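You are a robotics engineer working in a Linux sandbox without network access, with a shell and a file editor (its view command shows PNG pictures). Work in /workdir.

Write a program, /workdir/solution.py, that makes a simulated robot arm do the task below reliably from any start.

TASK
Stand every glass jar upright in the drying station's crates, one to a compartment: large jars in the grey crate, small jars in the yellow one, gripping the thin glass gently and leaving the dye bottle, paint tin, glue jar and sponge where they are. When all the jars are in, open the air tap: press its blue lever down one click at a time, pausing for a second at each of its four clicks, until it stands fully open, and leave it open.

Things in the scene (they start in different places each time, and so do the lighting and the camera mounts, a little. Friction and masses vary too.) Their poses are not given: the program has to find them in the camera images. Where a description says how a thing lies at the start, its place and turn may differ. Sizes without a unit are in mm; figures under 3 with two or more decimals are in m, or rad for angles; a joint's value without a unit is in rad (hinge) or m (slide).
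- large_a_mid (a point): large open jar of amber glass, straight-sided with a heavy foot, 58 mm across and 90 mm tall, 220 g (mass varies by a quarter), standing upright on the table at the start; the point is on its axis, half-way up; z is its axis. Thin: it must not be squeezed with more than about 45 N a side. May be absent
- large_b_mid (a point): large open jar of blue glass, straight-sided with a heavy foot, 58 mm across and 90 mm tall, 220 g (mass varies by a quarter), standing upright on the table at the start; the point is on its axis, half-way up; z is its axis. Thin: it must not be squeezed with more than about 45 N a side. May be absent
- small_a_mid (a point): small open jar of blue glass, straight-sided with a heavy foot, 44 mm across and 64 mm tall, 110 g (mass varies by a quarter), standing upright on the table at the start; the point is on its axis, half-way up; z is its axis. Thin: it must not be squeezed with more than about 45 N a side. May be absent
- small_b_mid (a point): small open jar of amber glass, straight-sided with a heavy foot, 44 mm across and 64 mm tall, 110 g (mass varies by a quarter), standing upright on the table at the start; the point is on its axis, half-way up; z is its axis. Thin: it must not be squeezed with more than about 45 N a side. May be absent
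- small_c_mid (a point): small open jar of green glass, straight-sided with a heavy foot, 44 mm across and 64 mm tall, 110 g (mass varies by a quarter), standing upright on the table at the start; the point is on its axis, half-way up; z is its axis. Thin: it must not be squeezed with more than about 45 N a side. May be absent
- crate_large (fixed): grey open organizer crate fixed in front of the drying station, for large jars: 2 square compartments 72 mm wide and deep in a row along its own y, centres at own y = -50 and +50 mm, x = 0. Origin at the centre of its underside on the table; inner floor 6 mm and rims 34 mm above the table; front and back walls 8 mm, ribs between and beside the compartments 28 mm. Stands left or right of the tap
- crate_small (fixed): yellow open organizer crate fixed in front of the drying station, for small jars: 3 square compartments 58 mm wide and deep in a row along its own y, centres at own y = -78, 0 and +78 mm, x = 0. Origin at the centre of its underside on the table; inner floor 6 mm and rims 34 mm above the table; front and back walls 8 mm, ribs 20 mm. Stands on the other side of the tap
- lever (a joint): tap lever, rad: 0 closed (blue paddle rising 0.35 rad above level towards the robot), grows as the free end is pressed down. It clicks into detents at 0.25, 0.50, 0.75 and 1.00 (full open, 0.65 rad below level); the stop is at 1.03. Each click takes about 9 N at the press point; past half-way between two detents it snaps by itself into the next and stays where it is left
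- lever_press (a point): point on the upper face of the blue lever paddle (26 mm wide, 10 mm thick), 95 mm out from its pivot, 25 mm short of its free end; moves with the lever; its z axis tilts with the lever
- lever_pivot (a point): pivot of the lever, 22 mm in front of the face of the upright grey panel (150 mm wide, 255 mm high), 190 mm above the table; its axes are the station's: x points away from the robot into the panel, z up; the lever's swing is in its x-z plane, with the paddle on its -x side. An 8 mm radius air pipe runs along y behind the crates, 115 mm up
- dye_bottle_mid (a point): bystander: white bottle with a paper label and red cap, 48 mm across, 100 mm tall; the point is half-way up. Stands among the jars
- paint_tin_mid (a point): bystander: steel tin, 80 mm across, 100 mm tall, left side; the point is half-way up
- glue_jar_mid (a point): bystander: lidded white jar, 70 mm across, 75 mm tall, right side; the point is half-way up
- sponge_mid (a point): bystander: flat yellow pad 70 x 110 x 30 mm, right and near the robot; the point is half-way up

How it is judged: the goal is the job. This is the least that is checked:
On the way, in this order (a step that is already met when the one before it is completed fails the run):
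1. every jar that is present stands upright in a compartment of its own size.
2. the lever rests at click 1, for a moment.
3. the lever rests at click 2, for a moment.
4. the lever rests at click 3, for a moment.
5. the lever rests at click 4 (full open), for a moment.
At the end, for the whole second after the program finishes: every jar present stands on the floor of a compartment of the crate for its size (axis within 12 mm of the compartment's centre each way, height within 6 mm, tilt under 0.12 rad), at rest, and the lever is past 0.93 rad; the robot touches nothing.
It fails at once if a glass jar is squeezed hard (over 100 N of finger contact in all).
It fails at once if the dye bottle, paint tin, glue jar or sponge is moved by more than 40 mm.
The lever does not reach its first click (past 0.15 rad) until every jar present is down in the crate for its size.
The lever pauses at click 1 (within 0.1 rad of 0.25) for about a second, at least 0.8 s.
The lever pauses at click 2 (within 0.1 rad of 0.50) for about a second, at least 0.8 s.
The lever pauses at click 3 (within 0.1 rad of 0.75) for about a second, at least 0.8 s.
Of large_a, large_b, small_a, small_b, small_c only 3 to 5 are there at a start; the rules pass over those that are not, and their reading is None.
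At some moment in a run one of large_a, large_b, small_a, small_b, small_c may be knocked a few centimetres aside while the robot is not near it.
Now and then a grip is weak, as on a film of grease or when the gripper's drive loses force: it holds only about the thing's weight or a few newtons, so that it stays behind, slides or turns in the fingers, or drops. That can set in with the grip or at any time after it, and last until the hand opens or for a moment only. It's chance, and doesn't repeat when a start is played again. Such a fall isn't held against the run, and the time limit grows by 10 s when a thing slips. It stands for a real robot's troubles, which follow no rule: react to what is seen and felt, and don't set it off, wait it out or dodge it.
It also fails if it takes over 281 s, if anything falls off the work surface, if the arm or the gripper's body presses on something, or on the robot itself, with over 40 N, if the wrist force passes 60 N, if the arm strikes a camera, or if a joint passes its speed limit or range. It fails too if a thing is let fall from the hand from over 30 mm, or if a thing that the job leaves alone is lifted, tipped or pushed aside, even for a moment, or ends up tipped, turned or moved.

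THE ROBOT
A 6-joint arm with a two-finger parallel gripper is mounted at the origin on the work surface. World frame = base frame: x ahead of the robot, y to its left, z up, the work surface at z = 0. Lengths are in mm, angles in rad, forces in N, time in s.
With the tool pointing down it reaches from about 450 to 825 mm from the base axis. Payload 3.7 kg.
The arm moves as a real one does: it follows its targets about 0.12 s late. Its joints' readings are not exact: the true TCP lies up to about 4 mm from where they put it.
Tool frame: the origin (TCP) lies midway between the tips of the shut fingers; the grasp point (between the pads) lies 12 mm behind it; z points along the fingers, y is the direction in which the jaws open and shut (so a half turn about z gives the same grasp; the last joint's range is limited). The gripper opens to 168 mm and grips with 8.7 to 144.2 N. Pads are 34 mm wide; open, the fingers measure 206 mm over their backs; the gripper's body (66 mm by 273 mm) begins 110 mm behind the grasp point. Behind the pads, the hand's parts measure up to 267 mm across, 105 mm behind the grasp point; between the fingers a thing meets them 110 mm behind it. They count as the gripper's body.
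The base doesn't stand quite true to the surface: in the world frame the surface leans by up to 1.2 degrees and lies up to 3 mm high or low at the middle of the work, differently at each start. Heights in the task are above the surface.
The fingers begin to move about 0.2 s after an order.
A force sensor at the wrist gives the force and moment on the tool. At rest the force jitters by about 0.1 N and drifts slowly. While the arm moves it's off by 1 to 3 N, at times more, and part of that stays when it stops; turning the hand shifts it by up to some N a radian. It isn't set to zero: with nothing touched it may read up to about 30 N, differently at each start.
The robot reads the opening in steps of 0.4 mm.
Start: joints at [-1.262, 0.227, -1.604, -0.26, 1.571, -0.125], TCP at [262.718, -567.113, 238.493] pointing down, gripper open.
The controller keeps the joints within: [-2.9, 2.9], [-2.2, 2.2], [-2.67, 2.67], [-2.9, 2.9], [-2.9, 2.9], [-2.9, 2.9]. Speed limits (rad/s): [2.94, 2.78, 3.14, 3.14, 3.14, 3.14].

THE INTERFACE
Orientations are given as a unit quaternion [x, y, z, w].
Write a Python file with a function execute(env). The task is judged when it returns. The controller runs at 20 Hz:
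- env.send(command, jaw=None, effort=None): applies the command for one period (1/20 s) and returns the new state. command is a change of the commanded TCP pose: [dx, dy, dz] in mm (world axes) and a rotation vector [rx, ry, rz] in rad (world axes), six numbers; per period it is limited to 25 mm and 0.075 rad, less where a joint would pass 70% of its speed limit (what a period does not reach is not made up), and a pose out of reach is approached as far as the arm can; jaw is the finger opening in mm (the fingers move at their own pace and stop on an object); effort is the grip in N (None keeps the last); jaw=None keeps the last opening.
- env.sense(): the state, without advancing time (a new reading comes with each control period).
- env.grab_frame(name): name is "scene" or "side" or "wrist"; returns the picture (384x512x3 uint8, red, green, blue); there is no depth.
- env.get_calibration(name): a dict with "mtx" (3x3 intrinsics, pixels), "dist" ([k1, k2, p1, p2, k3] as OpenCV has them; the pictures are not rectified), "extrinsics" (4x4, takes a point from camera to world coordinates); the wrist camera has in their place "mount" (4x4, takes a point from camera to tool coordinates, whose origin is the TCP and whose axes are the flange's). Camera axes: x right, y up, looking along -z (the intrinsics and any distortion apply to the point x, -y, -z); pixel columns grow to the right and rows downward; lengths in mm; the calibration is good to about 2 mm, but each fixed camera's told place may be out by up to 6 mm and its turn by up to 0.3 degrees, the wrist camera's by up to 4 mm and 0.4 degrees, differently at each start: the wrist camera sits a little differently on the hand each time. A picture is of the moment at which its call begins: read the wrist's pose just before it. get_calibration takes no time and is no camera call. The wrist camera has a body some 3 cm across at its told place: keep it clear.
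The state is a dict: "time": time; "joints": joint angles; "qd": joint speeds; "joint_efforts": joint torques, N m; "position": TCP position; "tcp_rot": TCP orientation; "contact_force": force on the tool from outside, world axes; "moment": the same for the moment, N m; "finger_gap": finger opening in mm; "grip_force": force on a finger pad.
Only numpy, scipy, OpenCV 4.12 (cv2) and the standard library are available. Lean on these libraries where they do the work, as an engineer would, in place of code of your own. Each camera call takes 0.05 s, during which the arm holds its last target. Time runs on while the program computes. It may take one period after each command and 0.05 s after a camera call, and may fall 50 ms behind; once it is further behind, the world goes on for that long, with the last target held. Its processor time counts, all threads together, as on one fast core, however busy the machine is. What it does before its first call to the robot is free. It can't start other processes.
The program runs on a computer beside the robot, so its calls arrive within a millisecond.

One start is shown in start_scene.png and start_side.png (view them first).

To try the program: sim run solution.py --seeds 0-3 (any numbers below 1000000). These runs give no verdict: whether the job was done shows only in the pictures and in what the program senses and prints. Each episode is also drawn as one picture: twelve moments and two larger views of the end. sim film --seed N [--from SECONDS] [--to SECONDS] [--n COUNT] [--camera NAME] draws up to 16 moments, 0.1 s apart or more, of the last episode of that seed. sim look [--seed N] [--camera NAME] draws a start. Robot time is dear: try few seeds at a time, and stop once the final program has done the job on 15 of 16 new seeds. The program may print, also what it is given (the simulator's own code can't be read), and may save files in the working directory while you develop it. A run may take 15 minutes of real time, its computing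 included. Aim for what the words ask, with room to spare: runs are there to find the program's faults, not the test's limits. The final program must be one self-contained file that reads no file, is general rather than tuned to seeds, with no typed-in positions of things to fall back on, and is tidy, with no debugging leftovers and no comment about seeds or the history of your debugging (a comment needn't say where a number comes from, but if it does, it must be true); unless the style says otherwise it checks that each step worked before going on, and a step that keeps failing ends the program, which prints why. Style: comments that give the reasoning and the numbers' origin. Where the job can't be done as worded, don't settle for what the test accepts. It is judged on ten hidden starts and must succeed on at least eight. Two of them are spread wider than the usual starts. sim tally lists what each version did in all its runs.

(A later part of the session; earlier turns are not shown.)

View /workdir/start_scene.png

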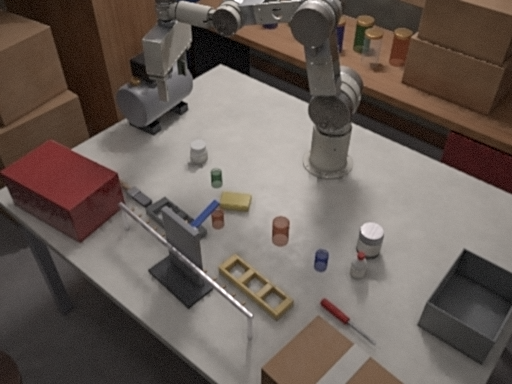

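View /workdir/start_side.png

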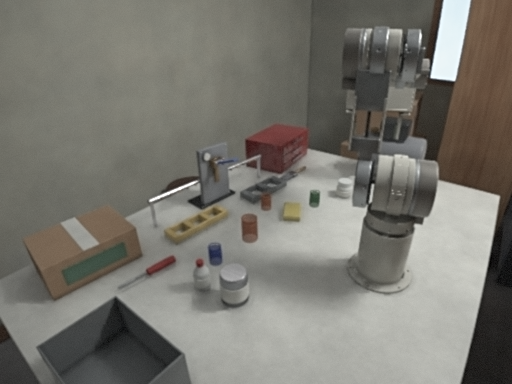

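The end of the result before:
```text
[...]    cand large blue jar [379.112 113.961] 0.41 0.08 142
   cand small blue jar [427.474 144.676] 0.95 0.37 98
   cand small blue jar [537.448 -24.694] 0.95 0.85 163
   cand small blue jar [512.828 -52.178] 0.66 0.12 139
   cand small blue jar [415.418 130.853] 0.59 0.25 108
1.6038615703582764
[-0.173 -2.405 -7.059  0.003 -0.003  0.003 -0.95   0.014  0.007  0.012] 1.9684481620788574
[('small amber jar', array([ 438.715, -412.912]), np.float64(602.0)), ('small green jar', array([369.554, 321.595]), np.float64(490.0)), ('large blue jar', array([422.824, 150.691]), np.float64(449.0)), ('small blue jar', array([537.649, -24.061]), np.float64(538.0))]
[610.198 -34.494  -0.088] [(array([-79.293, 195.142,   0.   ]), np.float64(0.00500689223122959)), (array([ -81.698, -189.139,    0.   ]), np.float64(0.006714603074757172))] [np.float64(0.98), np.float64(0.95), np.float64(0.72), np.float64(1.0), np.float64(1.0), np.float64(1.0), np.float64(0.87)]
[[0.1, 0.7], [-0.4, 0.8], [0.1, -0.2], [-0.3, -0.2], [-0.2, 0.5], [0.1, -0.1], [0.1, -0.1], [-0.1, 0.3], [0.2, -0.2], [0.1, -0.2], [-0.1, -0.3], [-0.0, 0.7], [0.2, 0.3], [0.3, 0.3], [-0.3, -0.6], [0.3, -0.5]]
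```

View /workdir/m2.png

View /workdir/m3.png

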